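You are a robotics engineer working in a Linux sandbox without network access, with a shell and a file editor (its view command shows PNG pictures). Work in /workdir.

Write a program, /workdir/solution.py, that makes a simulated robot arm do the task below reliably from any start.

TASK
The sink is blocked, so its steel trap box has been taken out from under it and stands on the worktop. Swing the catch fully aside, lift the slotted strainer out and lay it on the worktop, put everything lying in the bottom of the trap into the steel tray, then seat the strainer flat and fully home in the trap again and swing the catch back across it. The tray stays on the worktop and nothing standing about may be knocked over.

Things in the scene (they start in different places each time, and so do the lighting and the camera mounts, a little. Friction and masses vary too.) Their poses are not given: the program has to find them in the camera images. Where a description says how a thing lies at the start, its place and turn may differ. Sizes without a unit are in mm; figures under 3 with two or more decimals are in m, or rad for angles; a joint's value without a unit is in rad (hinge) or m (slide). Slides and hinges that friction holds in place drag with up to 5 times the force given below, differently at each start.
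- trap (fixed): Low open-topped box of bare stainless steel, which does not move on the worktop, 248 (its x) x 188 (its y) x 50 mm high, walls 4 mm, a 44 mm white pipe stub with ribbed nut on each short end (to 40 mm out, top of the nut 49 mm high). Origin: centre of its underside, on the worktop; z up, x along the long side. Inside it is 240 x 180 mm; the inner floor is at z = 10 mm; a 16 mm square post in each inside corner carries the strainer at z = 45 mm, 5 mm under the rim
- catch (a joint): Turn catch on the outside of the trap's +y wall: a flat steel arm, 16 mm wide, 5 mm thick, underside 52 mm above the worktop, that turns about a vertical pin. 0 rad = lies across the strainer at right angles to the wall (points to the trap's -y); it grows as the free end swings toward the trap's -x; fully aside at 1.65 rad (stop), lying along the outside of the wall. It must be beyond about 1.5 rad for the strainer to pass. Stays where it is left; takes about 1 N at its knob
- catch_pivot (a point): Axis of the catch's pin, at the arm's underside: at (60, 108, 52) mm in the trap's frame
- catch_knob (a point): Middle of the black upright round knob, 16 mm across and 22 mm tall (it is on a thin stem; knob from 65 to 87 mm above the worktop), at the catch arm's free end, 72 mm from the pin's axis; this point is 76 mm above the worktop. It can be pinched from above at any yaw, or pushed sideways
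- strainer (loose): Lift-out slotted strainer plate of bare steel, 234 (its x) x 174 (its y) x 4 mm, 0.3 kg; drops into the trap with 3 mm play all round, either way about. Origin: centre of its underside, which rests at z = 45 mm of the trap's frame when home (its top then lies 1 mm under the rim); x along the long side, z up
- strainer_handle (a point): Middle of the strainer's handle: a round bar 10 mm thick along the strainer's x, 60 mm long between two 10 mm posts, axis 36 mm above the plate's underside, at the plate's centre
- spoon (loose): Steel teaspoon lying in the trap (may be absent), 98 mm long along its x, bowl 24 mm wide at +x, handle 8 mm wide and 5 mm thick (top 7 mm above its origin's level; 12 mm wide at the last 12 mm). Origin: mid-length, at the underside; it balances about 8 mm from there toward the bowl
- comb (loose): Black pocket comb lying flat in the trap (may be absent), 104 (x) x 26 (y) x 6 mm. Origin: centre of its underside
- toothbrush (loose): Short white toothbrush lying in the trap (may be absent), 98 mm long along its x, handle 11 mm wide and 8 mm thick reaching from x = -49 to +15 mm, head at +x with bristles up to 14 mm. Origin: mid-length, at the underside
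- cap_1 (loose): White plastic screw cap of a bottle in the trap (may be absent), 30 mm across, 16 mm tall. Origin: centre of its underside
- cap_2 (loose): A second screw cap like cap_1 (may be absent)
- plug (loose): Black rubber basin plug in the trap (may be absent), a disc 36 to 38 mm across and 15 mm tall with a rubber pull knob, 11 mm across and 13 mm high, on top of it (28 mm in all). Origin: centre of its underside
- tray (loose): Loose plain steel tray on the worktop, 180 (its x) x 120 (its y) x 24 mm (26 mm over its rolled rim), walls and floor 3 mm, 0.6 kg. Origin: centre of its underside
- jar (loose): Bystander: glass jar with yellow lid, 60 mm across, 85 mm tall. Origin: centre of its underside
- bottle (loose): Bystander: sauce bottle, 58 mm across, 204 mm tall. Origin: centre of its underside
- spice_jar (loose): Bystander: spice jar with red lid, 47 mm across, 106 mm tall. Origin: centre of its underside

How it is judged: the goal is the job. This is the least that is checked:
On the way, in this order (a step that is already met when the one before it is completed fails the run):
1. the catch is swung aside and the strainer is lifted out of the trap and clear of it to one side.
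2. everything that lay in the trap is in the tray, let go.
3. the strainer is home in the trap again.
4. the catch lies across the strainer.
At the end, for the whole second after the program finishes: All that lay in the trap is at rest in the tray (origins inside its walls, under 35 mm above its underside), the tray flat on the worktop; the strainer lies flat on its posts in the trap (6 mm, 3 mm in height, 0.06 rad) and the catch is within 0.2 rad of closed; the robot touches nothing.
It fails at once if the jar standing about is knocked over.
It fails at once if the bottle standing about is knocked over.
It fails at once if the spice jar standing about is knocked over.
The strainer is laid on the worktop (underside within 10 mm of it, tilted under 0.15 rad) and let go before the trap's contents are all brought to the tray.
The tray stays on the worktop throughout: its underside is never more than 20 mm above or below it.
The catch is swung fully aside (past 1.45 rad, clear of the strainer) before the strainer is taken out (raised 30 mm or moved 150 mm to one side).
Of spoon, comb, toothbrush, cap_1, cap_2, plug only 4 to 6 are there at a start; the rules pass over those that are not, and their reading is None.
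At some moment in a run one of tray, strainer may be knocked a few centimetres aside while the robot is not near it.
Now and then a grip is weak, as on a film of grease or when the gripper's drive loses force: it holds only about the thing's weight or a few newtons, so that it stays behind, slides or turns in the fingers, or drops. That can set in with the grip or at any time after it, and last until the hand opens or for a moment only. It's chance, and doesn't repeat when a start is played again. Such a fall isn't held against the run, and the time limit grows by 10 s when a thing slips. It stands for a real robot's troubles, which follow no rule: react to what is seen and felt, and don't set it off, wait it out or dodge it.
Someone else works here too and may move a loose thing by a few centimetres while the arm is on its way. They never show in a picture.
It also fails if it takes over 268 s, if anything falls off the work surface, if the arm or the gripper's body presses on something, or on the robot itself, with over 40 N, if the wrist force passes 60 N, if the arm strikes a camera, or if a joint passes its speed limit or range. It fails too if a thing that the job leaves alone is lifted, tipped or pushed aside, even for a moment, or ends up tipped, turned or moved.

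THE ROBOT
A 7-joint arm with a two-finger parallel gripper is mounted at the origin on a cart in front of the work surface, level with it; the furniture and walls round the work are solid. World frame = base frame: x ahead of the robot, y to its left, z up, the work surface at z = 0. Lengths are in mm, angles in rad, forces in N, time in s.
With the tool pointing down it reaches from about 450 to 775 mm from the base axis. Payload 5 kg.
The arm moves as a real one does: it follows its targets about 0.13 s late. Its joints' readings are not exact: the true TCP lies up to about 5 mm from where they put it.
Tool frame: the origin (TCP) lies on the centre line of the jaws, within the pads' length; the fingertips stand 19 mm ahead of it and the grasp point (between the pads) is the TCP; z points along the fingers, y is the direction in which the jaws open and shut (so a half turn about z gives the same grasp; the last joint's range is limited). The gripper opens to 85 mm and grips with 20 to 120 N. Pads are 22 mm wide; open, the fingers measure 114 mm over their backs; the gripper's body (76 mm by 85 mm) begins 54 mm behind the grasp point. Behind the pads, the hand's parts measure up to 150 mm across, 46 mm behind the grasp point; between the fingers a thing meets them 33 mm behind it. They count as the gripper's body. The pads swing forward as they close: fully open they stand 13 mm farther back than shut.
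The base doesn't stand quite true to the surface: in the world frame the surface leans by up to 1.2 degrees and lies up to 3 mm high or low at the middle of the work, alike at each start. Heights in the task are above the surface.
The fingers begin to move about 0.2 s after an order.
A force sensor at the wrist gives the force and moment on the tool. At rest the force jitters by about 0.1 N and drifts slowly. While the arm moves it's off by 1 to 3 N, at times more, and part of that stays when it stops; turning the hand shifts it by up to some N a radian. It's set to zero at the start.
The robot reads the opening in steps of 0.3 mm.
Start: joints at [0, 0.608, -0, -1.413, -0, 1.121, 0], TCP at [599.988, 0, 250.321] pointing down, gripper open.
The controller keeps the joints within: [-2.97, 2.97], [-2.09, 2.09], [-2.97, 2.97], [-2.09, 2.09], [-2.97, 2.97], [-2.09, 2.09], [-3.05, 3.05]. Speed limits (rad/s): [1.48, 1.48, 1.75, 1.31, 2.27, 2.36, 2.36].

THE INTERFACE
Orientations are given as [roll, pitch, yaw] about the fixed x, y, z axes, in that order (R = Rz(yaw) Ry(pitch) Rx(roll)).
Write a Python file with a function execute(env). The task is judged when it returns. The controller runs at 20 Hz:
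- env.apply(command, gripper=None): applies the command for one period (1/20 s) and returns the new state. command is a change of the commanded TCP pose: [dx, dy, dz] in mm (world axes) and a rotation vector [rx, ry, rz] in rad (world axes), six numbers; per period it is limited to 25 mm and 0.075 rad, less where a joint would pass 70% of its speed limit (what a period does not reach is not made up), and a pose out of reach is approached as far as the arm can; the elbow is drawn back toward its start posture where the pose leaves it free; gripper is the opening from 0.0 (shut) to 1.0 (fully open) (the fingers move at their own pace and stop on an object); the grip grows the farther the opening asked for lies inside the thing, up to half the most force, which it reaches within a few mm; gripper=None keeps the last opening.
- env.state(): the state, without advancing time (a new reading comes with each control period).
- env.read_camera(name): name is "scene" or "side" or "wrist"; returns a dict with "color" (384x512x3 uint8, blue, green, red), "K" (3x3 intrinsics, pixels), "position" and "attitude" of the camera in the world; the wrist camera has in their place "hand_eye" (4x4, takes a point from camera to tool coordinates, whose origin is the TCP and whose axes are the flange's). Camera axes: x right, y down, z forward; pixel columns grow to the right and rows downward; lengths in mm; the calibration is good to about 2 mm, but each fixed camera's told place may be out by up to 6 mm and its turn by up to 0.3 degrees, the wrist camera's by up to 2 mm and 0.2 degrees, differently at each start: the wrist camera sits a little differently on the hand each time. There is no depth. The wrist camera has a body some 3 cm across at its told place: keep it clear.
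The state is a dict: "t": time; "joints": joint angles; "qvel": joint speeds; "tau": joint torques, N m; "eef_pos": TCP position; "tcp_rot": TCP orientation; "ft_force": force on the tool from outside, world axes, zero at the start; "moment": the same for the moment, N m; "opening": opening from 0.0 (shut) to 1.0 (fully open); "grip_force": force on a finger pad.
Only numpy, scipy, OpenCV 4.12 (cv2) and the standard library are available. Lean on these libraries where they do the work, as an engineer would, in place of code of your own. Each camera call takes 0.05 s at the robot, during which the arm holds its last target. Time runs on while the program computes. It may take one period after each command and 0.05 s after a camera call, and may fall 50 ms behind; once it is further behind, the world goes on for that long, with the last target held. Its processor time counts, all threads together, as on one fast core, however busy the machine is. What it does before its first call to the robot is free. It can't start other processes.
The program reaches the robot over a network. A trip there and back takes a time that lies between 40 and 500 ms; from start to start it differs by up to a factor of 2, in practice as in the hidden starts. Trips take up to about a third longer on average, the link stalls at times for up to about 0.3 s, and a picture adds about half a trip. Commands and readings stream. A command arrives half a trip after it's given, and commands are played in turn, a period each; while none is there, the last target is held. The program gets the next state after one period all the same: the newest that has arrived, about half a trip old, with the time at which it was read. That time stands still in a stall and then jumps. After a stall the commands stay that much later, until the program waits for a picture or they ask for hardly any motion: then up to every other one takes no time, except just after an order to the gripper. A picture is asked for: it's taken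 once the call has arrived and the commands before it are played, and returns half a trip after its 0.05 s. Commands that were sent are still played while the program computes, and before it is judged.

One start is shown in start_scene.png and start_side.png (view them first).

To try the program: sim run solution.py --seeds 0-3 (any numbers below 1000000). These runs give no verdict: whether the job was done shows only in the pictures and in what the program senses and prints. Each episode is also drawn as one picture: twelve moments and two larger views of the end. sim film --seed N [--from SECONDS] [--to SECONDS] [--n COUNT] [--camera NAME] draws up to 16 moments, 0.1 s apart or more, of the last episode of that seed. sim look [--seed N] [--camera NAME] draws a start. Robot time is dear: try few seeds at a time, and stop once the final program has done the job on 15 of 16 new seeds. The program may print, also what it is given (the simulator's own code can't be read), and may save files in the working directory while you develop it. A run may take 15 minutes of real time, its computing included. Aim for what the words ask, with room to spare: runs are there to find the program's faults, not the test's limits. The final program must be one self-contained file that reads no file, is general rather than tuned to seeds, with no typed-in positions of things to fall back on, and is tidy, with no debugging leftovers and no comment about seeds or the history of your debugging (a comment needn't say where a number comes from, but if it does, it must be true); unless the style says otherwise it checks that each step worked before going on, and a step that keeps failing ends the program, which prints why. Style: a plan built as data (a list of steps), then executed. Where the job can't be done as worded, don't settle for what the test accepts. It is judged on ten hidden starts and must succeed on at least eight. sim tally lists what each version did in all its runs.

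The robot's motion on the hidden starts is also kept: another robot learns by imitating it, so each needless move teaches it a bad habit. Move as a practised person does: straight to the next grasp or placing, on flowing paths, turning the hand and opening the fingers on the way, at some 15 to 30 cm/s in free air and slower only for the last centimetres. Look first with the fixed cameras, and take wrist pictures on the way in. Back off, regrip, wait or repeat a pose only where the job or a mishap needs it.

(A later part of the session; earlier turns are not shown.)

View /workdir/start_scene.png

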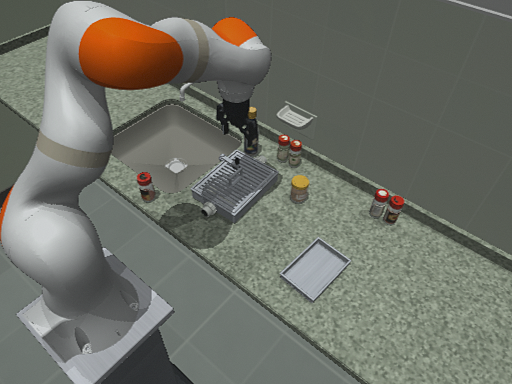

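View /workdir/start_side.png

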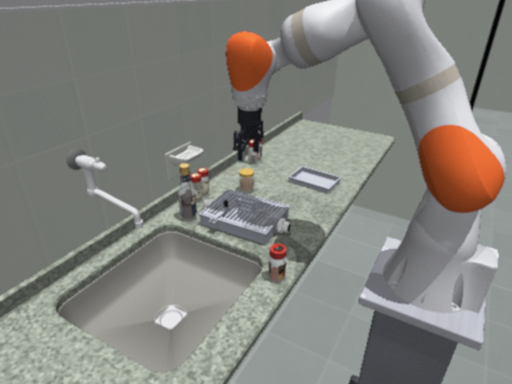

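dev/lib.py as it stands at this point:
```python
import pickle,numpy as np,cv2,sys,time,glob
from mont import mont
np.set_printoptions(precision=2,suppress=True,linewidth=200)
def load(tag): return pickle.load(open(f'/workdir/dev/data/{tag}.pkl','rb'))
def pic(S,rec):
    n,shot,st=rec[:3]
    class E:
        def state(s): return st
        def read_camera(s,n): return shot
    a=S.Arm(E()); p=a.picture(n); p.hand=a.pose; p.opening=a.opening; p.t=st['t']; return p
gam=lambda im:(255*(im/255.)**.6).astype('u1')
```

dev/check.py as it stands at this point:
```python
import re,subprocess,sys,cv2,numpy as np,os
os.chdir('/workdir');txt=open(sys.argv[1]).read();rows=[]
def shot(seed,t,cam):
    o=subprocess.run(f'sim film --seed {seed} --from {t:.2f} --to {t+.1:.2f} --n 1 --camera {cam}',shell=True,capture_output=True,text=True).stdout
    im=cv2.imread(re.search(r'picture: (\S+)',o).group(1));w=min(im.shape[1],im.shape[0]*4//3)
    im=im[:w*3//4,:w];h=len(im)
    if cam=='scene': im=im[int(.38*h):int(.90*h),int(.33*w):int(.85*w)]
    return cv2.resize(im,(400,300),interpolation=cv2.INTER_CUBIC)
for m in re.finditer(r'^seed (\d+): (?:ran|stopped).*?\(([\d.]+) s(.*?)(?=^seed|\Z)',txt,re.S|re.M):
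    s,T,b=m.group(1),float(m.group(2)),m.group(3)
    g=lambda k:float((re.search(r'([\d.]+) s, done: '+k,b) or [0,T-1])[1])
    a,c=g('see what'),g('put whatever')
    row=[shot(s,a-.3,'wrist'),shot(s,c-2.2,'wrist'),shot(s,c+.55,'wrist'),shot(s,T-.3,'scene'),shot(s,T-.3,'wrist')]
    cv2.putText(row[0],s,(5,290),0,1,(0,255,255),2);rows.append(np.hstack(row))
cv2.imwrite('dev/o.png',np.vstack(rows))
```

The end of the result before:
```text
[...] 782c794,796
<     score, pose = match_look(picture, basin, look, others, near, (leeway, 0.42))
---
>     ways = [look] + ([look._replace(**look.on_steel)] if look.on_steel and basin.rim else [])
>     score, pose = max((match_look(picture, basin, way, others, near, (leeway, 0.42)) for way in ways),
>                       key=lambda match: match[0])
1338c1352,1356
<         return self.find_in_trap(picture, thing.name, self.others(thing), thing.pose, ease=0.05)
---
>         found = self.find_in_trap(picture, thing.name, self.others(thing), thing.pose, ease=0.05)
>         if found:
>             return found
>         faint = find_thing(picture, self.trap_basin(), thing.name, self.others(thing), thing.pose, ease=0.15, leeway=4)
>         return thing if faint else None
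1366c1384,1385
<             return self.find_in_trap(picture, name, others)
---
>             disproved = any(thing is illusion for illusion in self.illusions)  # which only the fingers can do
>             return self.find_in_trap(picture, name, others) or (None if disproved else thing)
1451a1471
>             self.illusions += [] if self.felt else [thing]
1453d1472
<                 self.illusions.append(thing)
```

```bash
cd /workdir; md5sum solution.py; F='done: (put|find|see|swing the catch as|lay|seat)|printed|drawn'; sim run solution.py --seeds 232 > dev/z4.txt 2>&1; grep -vE "$F" dev/z4.txt; python3 dev/check.py dev/z4.txt; cd dev; python3 - <<'E'
from lib import *
im=[r[1]['color'] for t,r,_,_ in load('ds2') if t=='b_4' and round(r[2]['t'])==42][0]
o=cv2.imread('o.png'); cv2.imwrite('o.png',np.hstack([o,cv2.resize(gam(im),(400,300))]))
E
```

View /workdir/dev/o.png

```text
8510c7a040976ff933b7176fa39df3bd  solution.py
seed 232: ran (63.58 s, 1.07 s of it while the program computed)
  peaks (forces smoothed over 0.04 s; joint_speed as a share of its limit): {'wrist_N': 18.11, 'joint_speed': 0.57}; upsets: ['tray knocked at 41.7 s']
    44.2 s, put any toothbrush in the tray: the tray is not where it was
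    62.3 s, done: swing the catch back across
1 run
```

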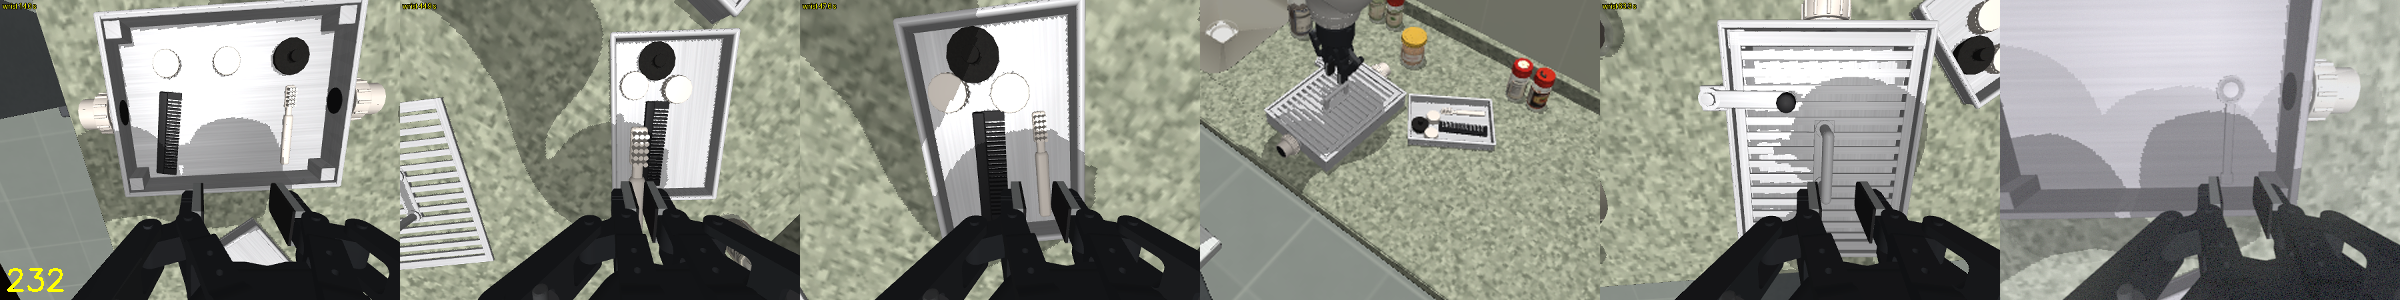

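```bash
cd /workdir; F='done: (put|find|see|swing the catch as|lay|seat)|printed|drawn'; sim run solution.py --seeds 236-239 > dev/f1.txt 2>&1; grep -vE "$F" dev/f1.txt; python3 dev/check.py dev/f1.txt
```

View /workdir/dev/o.png

```text
seed 236: ran (57.89 s, 1.52 s of it while the program computed)
  peaks (forces smoothed over 0.04 s; joint_speed as a share of its limit): {'wrist_N': 14.74, 'joint_speed': 0.57}; upsets: ['tray knocked at 10.2 s']
    37.5 s, put any spoon in the tray: the spoon stayed behind
    56.6 s, done: swing the catch back across
seed 237: ran (68.2 s, 0.64 s of it while the program computed)
  peaks (forces smoothed over 0.04 s; joint_speed as a share of its limit): {'wrist_N': 16.7, 'joint_speed': 0.57}; upsets: ['tray was moved 26 mm at 9.0 s']
    66.9 s, done: swing the catch back across
seed 238: ran (56.41 s, 1.23 s of it while the program computed)
  peaks (forces smoothed over 0.04 s; joint_speed as a share of its limit): {'wrist_N': 20.71, 'joint_speed': 0.56}
    55.1 s, done: swing the catch back across
seed 239: ran (65.61 s, 0.68 s of it while the program computed)
  peaks (forces smoothed over 0.04 s; joint_speed as a share of its limit): {'wrist_N': 14.66, 'joint_speed': 0.57}
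    46.2 s, put any spoon in the tray: the spoon stayed behind
    64.3 s, done: swing the catch back across
4 run
```

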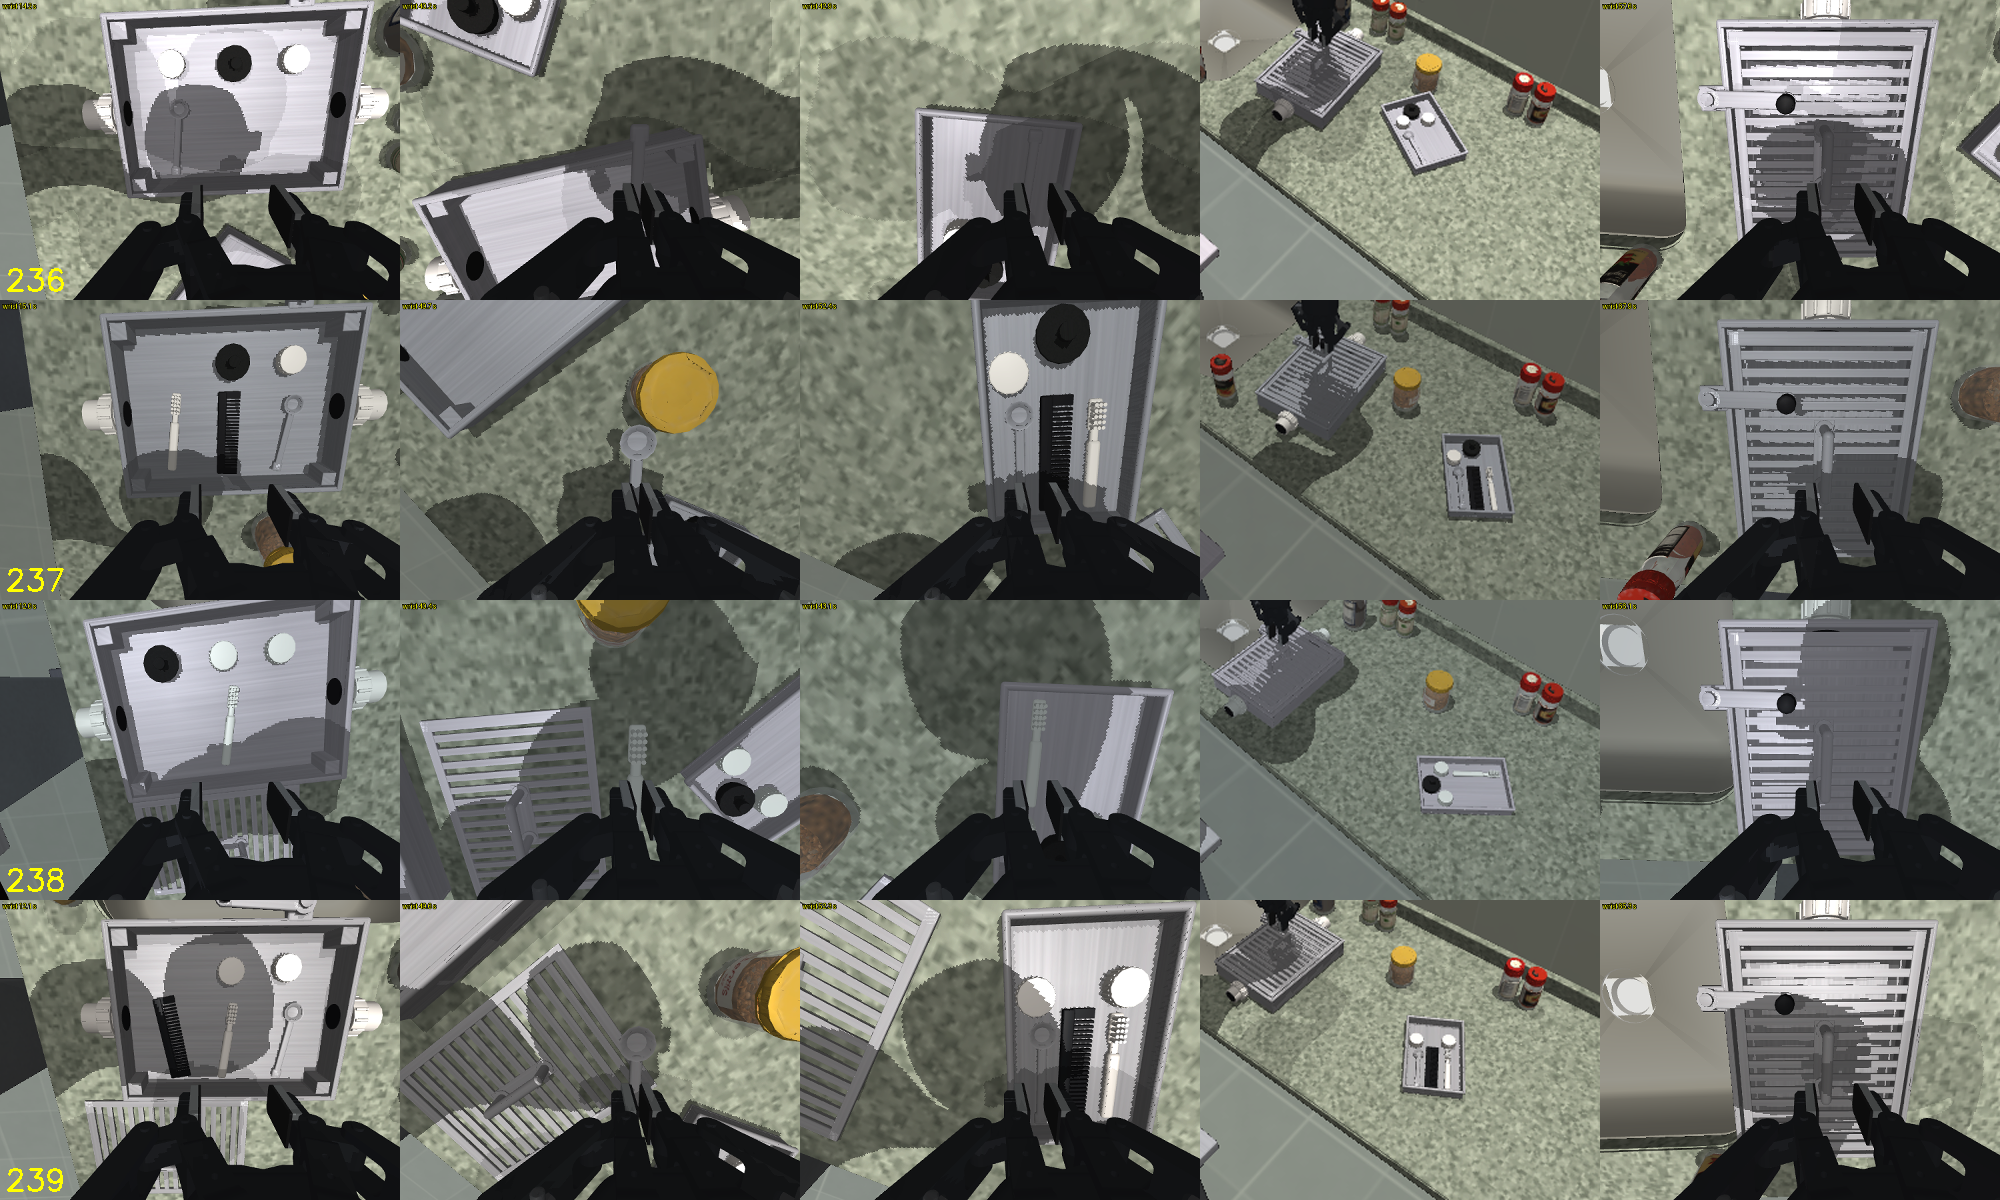

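```bash
cd /workdir; F='done: (put|find|see|swing the catch as|lay|seat)|printed|drawn'; sim run solution.py --seeds 240-243 > dev/f2.txt 2>&1; grep -vE "$F" dev/f2.txt; python3 dev/check.py dev/f2.txt
```

View /workdir/dev/o.png

```text
seed 240: ran (54.88 s, 0.86 s of it while the program computed)
  peaks (forces smoothed over 0.04 s; joint_speed as a share of its limit): {'wrist_N': 16.87, 'joint_speed': 0.55}
    53.6 s, done: swing the catch back across
seed 241: ran (58.4 s, 1.13 s of it while the program computed)
  peaks (forces smoothed over 0.04 s; joint_speed as a share of its limit): {'wrist_N': 16.67, 'joint_speed': 0.56}; upsets: ['strainer knocked at 13.0 s']
    57.1 s, done: swing the catch back across
seed 242: ran (56.62 s, 0.78 s of it while the program computed)
  peaks (forces smoothed over 0.04 s; joint_speed as a share of its limit): {'wrist_N': 17.83, 'joint_speed': 0.57}; upsets: ['tray knocked at 15.9 s']
    55.3 s, done: swing the catch back across
seed 243: ran (61.69 s, 1.47 s of it while the program computed)
  peaks (forces smoothed over 0.04 s; joint_speed as a share of its limit): {'wrist_N': 18.8, 'joint_speed': 0.57}; upsets: ['tray knocked at 35.5 s']
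    60.4 s, done: swing the catch back across
4 run
```

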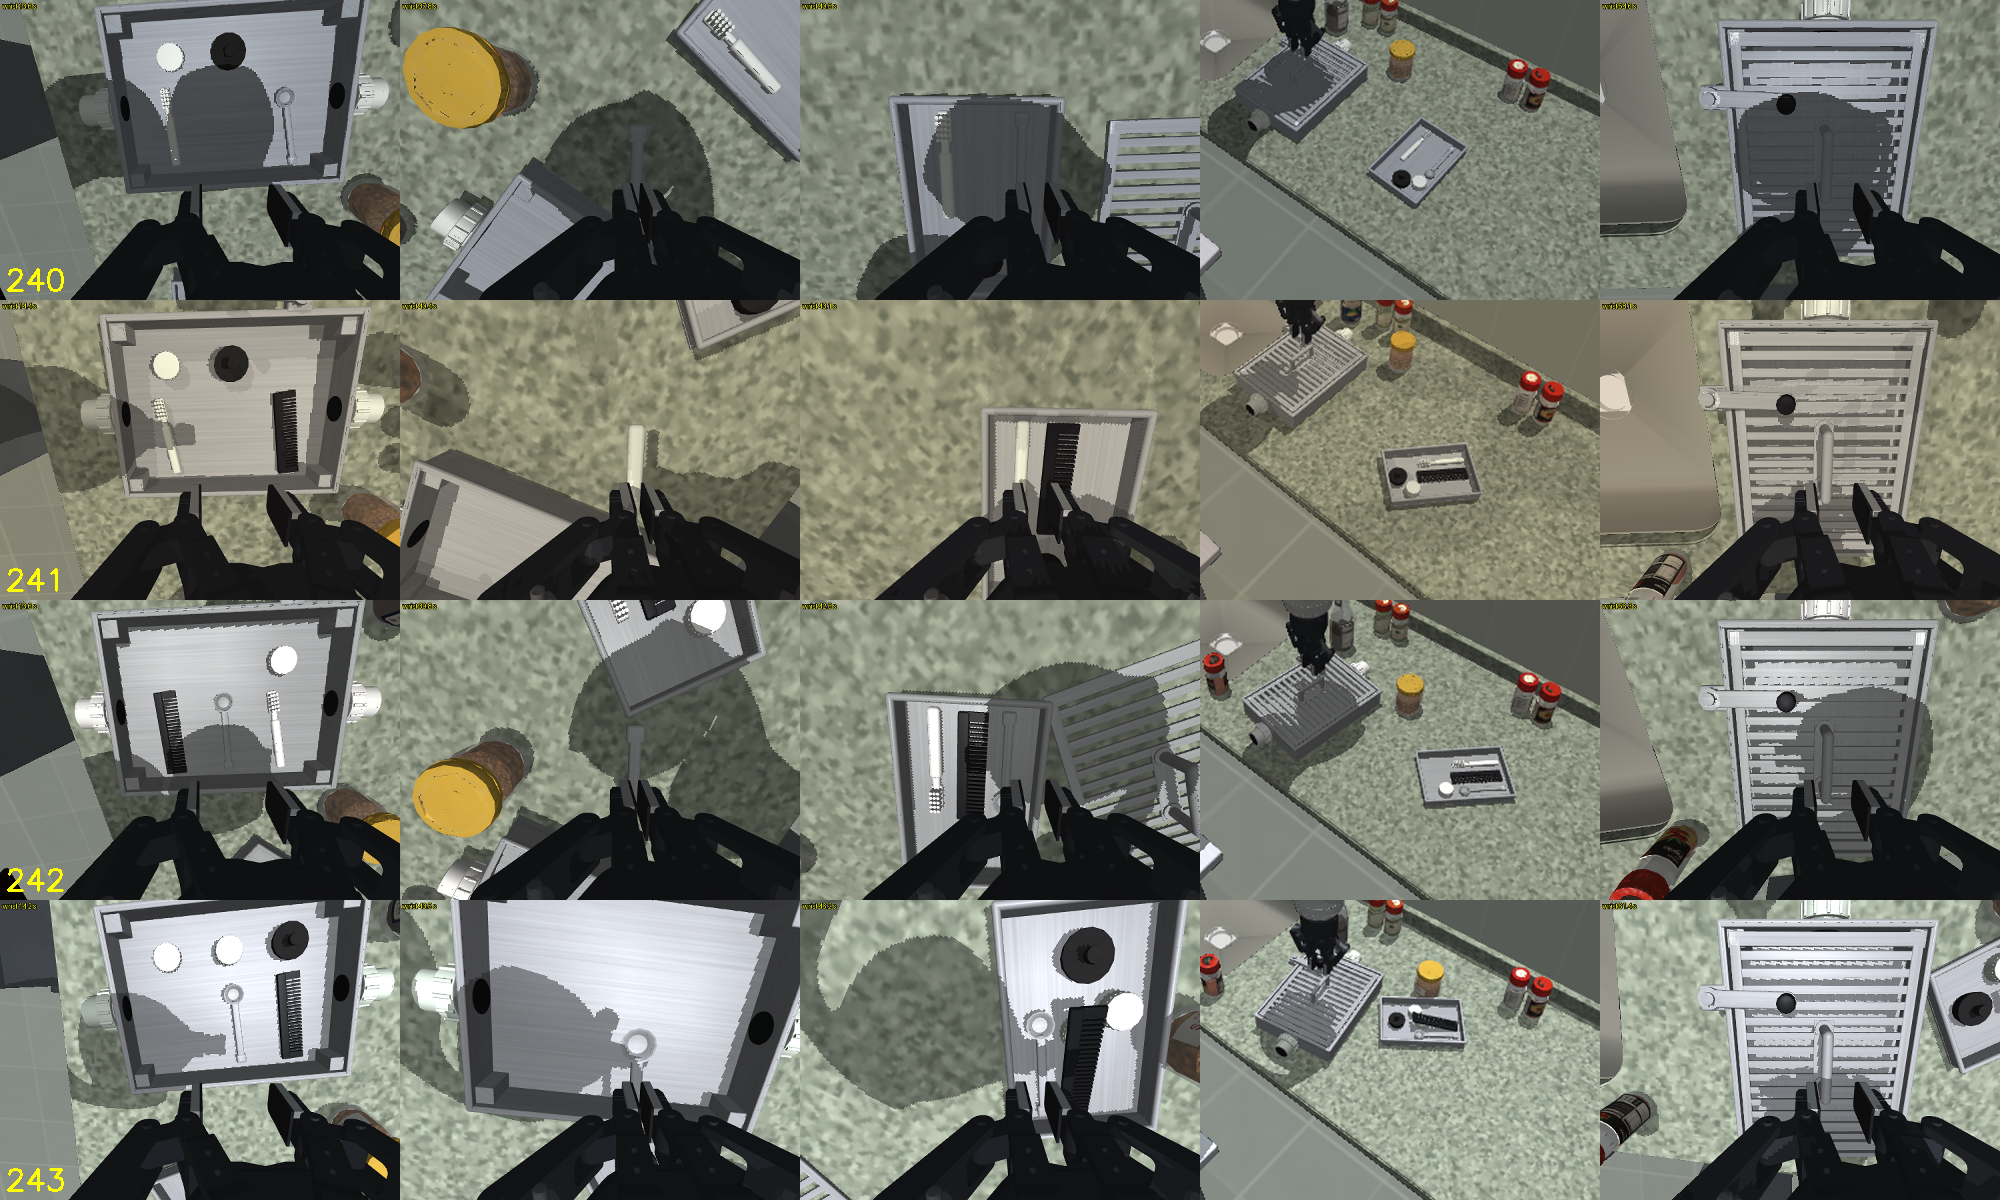

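```bash
cd /workdir; cat > dev/jar.py <<'E'
import re,subprocess,sys,cv2,numpy as np
def shot(seed,t,cam):
    o=subprocess.run(f'sim film --seed {seed} --from {t:.2f} --to {t+.1:.2f} --n 1 --camera {cam}',shell=True,capture_output=True,text=True).stdout
    return cv2.imread(re.search(r'picture: (\S+)',o).group(1))
def lids(im):
    h,s,v=cv2.split(cv2.cvtColor(im,cv2.COLOR_BGR2HSV));out=[]
    for name,m in (('Y',(h>=16)&(h<=30)&(s>110)),('R',((h<6)|(h>172))&(s>140))):
        m=(m&(v>40)).astype('u1');m[:20]=0
        _,_,st,c=cv2.connectedComponentsWithStats(m); out+=[(name,cc,ss[4]) for ss,cc in zip(st[1:],c[1:]) if 40<ss[4]<900]
    return out
for f in sys.argv[1:]:
  for s,T in re.findall(r'^seed (\d+): ran \(([\d.]+) s',open(f).read(),re.M):
    r=[]
    for cam in ('scene','side'):
        a,b=lids(shot(s,0,cam)),lids(shot(s,float(T)-.2,cam))
        r.append([f'{n}{min([np.hypot(*(c-d)) for m,d,_ in b if m==n]+[99]):.1f}' for n,c,_ in a])
    print(s,*r)
E
python3 dev/jar.py dev/f1.txt dev/f2.txt; python3 - <<'E'
import subprocess,re,cv2,numpy as np
def film(seed,a,b,n,cam):
    o=subprocess.run(f'sim film --seed {seed} --from {a} --to {b} --n {n} --camera {cam}',shell=True,capture_output=True,text=True).stdout
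    return cv2.imread(re.search(r'picture: (\S+)',o).group(1))
cv2.imwrite('/workdir/dev/o.png',np.vstack([film(243,35.2,36.4,2,'scene'),film(243,37.5,46.5,12,'wrist')]))
E
```

View /workdir/dev/o.png

```text
236 ['Y99.0', 'Y4.6', 'R0.0', 'R0.0', 'R0.0', 'R0.0', 'R0.0'] ['Y74.1', 'Y0.0', 'R0.0', 'R0.0']
237 ['Y0.0', 'R0.0', 'R0.0', 'R0.0', 'R0.0', 'R0.0'] ['Y0.0', 'Y5.8', 'R0.0', 'R0.0']
238 ['Y0.0', 'Y0.0', 'R0.0', 'R0.0', 'R0.0', 'R0.0', 'R0.0'] ['Y0.0', 'Y76.8', 'R0.0', 'R0.0']
239 ['Y0.2', 'Y0.0', 'R0.0', 'R0.0', 'R0.0', 'R0.0', 'R0.0'] ['Y0.0', 'Y82.9', 'R2.1', 'R0.0', 'R0.0']
240 ['Y0.9', 'Y0.0', 'R0.0', 'R0.0', 'R0.7', 'R0.0', 'R0.0'] ['Y0.0', 'Y0.0', 'R0.0']
241 ['Y0.0', 'Y0.0', 'R0.0', 'R0.0', 'R0.0', 'R0.0'] ['Y0.0', 'Y0.4', 'R0.0', 'R0.0']
242 ['Y3.6', 'Y0.0', 'R0.0', 'R0.0', 'R0.0', 'R0.0', 'R0.0'] ['Y0.0', 'Y5.2', 'R0.0', 'R0.0']
243 ['Y97.4', 'Y0.0', 'R0.0', 'R0.0', 'R0.0', 'R0.0', 'R0.0'] ['Y0.0', 'Y0.0', 'Y0.0', 'R0.0', 'R0.1']
```

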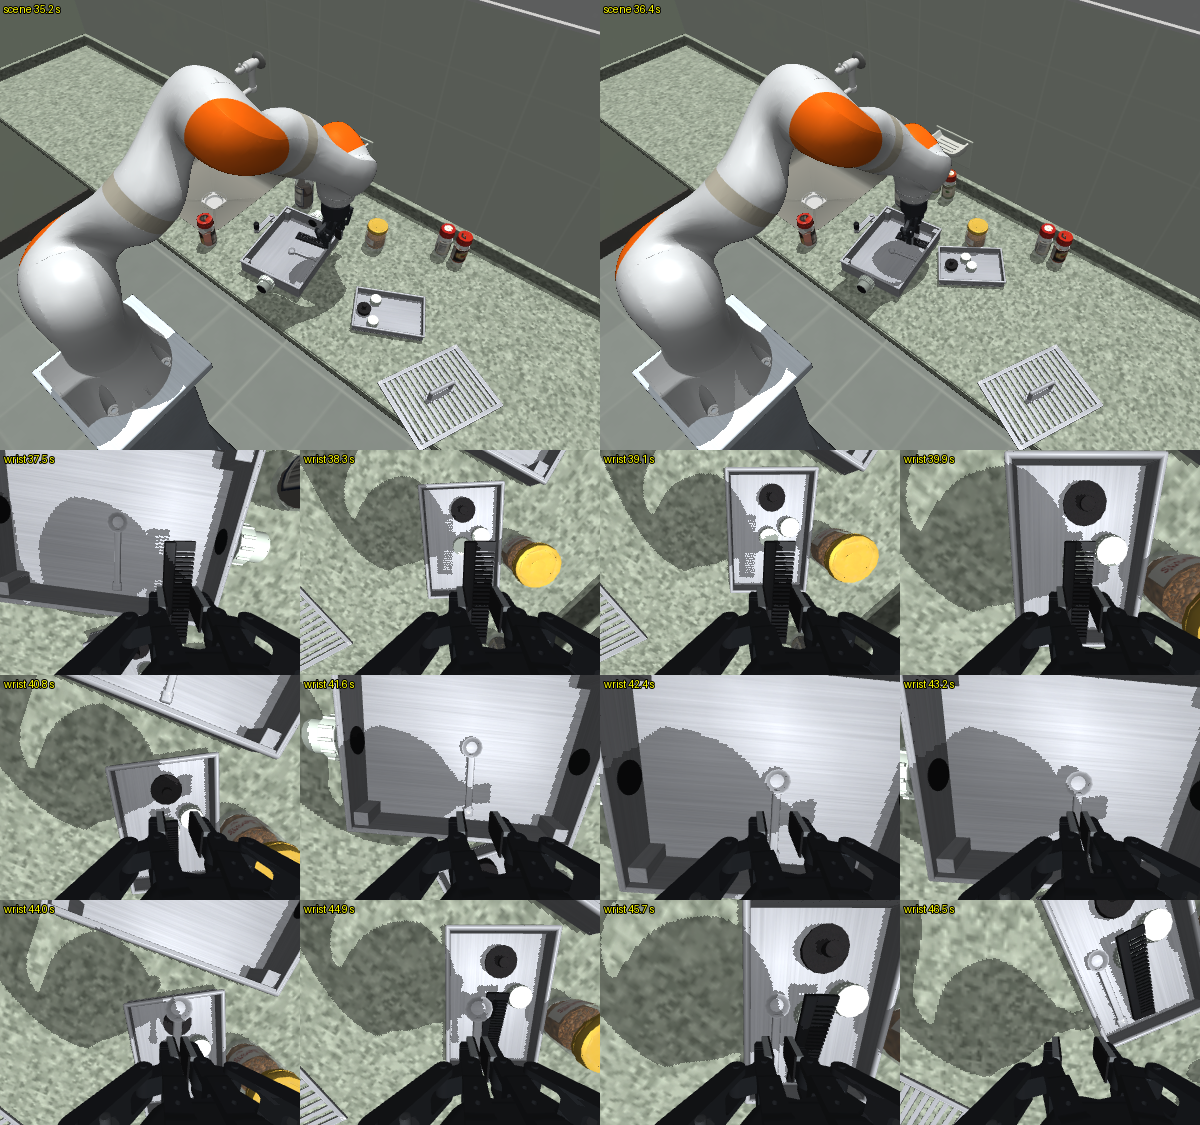

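```bash
cd /workdir; python3 - <<'E'
import sys; sys.argv=sys.argv[:1]
exec(open('/workdir/dev/jar.py').read())
ims=[]
for t in (0,9,10.1,10.3,10.5,10.8,11.5,13,20,30,57):
    im=shot(236,t,'side'); s=shot(236,t,'scene')
    print(t,[c.round(1).tolist() for n,c,_ in lids(s) if n=='Y'],[c.round(1).tolist() for n,c,_ in lids(im) if n=='Y'])
    if t in (10.1,10.3,10.5,11.5): ims.append(np.vstack([s,im]))
cv2.imwrite('/workdir/dev/o.png',np.hstack(ims))
E
```

View /workdir/dev/o.png

```text
0 [[306.8, 142.6], [376.7, 225.3]] [[274.0, 189.6], [200.0, 192.8]]
9 [] [[274.0, 189.6], [200.0, 192.8]]
10.1 [[306.8, 142.6]] [[274.0, 189.6], [200.0, 192.8]]
10.3 [[306.8, 142.6]] [[274.0, 189.6], [200.0, 192.8]]
10.5 [[306.8, 142.6]] [[200.0, 192.8], [268.8, 190.4]]
10.8 [[306.8, 142.6]] [[200.0, 192.8], [268.8, 190.4]]
11.5 [[306.8, 142.6], [379.0, 214.9]] [[200.0, 192.8], [268.8, 190.4]]
13 [] [[200.0, 192.8], [268.8, 190.4]]
20 [] [[200.0, 192.8], [268.8, 190.4]]
30 [[306.8, 142.6], [376.2, 220.7]] [[200.0, 192.8], [264.1, 190.6]]
57 [[376.2, 220.7]] [[200.0, 192.8]]
```

```text
read_image /workdir/dev/o.png failed: ret.returncode=1, ret.stderr=b'convert: the picture is 4800x900 pixels; each side may be at most 4096\n'
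```

```bash
cd /workdir; python3 -c "
import cv2; im=cv2.imread('dev/o.png'); cv2.imwrite('dev/o.png',cv2.resize(im,None,fx=.5,fy=.5)); print(im.shape)"; sim film --seed 236 --from 10.0 --to 10.8 --n 9 --camera side
```

```text
(900, 4800, 3)
picture: /workdir/pics/part_385_236.png
```

View /workdir/pics/part_385_236.png

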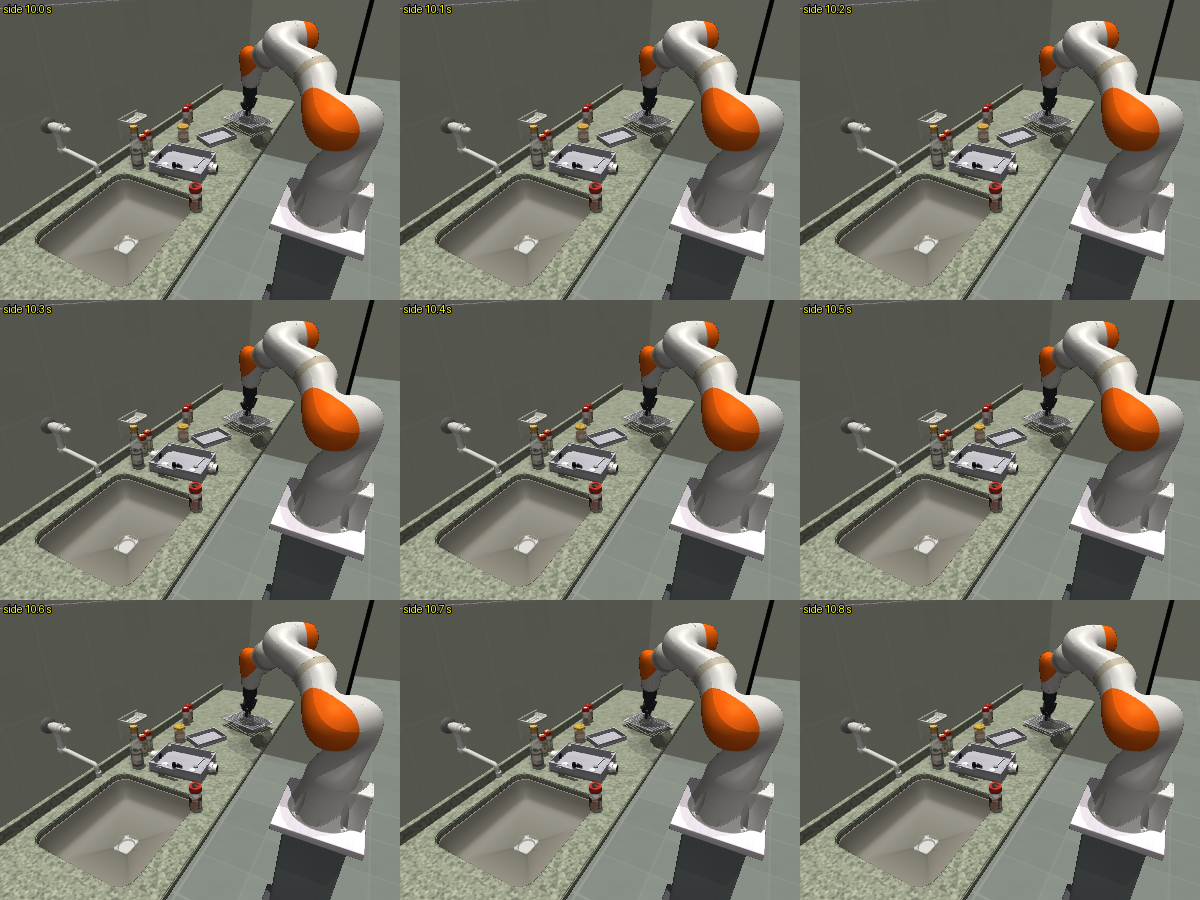

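```bash
cd /workdir; python3 - <<'E'
import sys; sys.argv=sys.argv[:1]
exec(open('/workdir/dev/jar.py').read())
for t in (25,34,42,45,47): print(t,[(c.round(1).tolist(),int(a)) for n,c,a in lids(shot(236,t,'side')) if n=='Y'])
E
F='done: (put|find|see|swing the catch as|lay|seat)|printed|drawn'; sim run solution.py --seeds 244-247 > dev/f3.txt 2>&1; grep -vE "$F" dev/f3.txt; python3 dev/jar.py dev/f3.txt; python3 dev/check.py dev/f3.txt
```

View /workdir/dev/o.png

```text
25 [([200.0, 192.8], 143)]
34 [([200.0, 192.8], 143), ([268.8, 190.4], 147)]
42 [([200.0, 192.8], 143), ([268.8, 190.4], 147)]
45 [([200.0, 192.8], 143), ([268.8, 190.4], 147)]
47 [([200.0, 192.8], 143), ([268.8, 190.4], 147)]
seed 244: ran (69.04 s, 2.07 s of it while the program computed)
  peaks (forces smoothed over 0.04 s; joint_speed as a share of its limit): {'wrist_N': 17.4, 'joint_speed': 0.56}
    38.0 s, put any comb in the tray: the comb stayed behind
    55.1 s, seat the strainer in the trap: the strainer did not come along in the fingers
    67.7 s, done: swing the catch back across
seed 245: ran (60.71 s, 0.9 s of it while the program computed)
  peaks (forces smoothed over 0.04 s; joint_speed as a share of its limit): {'wrist_N': 19.58, 'joint_speed': 0.57}; upsets: ['tray was moved 32 mm at 7.3 s']
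    59.4 s, done: swing the catch back across
seed 246: ran (53.44 s, 0.63 s of it while the program computed)
  peaks (forces smoothed over 0.04 s; joint_speed as a share of its limit): {'wrist_N': 19.98, 'joint_speed': 0.57}; upsets: ['strainer knocked at 36.9 s']
    52.1 s, done: swing the catch back across
seed 247: ran (27.07 s, 0.06 s of it while the program computed)
  peaks (forces smoothed over 0.04 s; joint_speed as a share of its limit): {'wrist_N': 26.72, 'joint_speed': 0.53}
    6.2 s, swing the catch aside: the check afterwards did not hold
    11.1 s, swing the catch aside: the check afterwards did not hold
    16.0 s, swing the catch aside: the check afterwards did not hold
    20.9 s, swing the catch aside: the check afterwards did not hold
    25.7 s, swing the catch aside: the check afterwards did not hold
    Giving up: could not swing the catch aside: the check afterwards did not hold
4 run
244 ['Y1.8', 'Y0.0', 'R0.0', 'R0.0', 'R0.0', 'R0.0', 'R0.0'] ['Y0.0', 'Y0.0', 'R0.0', 'R0.0']
245 ['Y3.0', 'Y0.0', 'R0.0', 'R0.0', 'R0.0', 'R0.0', 'R0.0'] ['Y0.0', 'Y0.1', 'Y0.0', 'R0.0', 'R0.0']
246 ['Y0.0', 'R0.0', 'R0.0', 'R0.0', 'R0.0', 'R0.0'] ['Y0.0', 'Y0.0', 'R0.0', 'R0.0']
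247 ['Y0.0', 'R0.0', 'R0.1', 'R0.0', 'R0.0'] ['Y4.3', 'Y0.0', 'Y0.0', 'R0.0', 'R0.0', 'R0.1']
```

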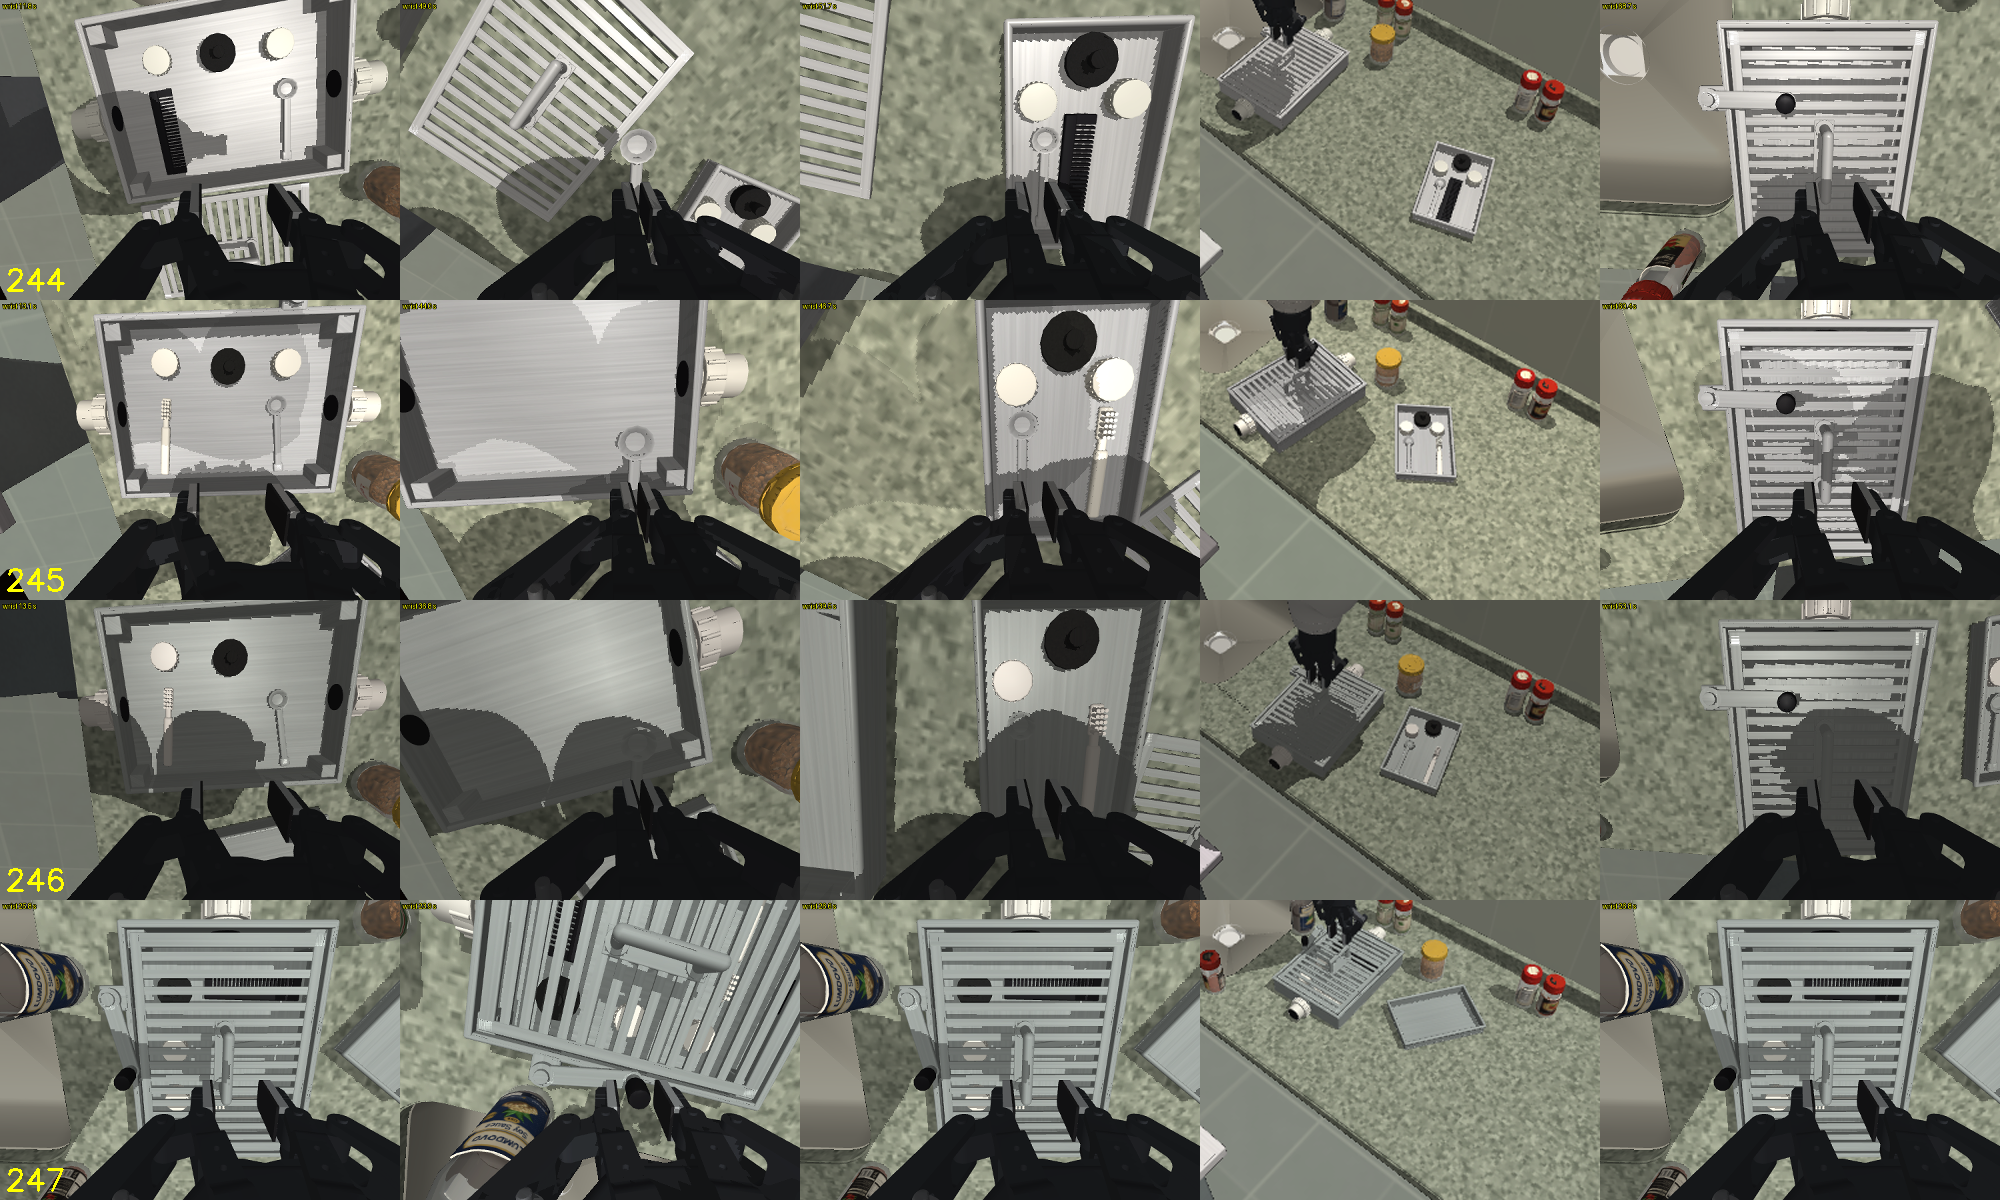

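```bash
cd /workdir; md5sum solution.py; python3 - <<'E'
import subprocess,re,cv2,numpy as np
def film(seed,a,b,n,cam):
    o=subprocess.run(f'sim film --seed {seed} --from {a} --to {b} --n {n} --camera {cam}',shell=True,capture_output=True,text=True).stdout
    return cv2.imread(re.search(r'picture: (\S+)',o).group(1))
cv2.imwrite('/workdir/dev/o.png',np.vstack([film(247,1.5,10.5,16,'wrist'),film(247,0,4.2,2,'side'),film(247,0,4.2,2,'scene')]))
E
grep -n "def swing_catch" -A34 solution.py; grep -n "KNOB_HOLDS =" -B5 solution.py
```

View /workdir/dev/o.png

```text
8510c7a040976ff933b7176fa39df3bd  solution.py
1090:    def swing_catch(self, end):
1091-        arm = self.arm
1092-
1093-        def arc(hold):
1094-            angles = np.linspace(self.catch, end + np.sign(end - self.catch) * hold.overshoot, 20)
1095-            yaws = self.trap[3] + np.interp(angles, (CATCH_SHUT, CATCH_ASIDE), hold[:2])
1096-            return np.c_[knob_place(self.trap, angles, 92), yaws]
1097-
1098-        hold = max(KNOB_HOLDS, key=lambda hold: min(hand_clearance(arc(hold), 28, self.bystanders).min(), 12))
1099-        poses = arc(hold)
1100-        self.travel(above(poses[0], 128), 28, then=[Leg(above(poses[0], 108), 160), Leg(poses[0], 80)])
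1101-        arm.grip(hold.opening)
1102-        arm.move(*[Leg(pose, 145, 5) for pose in poses[1:]], stop=lambda: np.linalg.norm(arm.force) > 25)
1103-        arm.grip(27)
1104-        self.catch = end
1105-
1106-    def look_at_lid(self, opening):
1107-        """From over the strainer's handle, where the catch and three sides of the trap are in view."""
1108-        picture = self.look_down(self.trap, 145, opening=opening)
1109-        self.catch = catch_angle(picture, self.trap)
1110-        return picture
1111-
1112-    def catch_is_aside(self):
1113-        pose, support = fit_outline(self.look_at_lid(32), self.trap, TRAP_HULL, reaches=(5, 3))
1114-        if support > 25:
1115-            self.trap += 0.6 * (pose - self.trap)
1116-        return self.catch > 1.55
1117-
1118-    def catch_is_across(self):
1119-        self.look_at_lid(27)
1120-        return abs(self.catch) < 0.14
1121-
1122-    # ---- the strainer
1123-
1124-    def strainer_is_flat(self):
106-
107-CATCH_SHUT, CATCH_ASIDE = 0.03, 1.64
108-# Ways to hold the knob, the hand turning with the catch: loosely from ahead and behind or, where that has no room,
109-# pinched from the sides. The overshoot takes up the play.
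110-KnobHold = namedtuple("KnobHold", "yaw_shut yaw_aside opening overshoot")
111:KNOB_HOLDS = KnobHold(1.3, 0.15, 18.5, 0.035), KnobHold(1.3, -0.4, 18.5, 0.035), KnobHold(0.03, -1.58, 15.3, 0.015)
```

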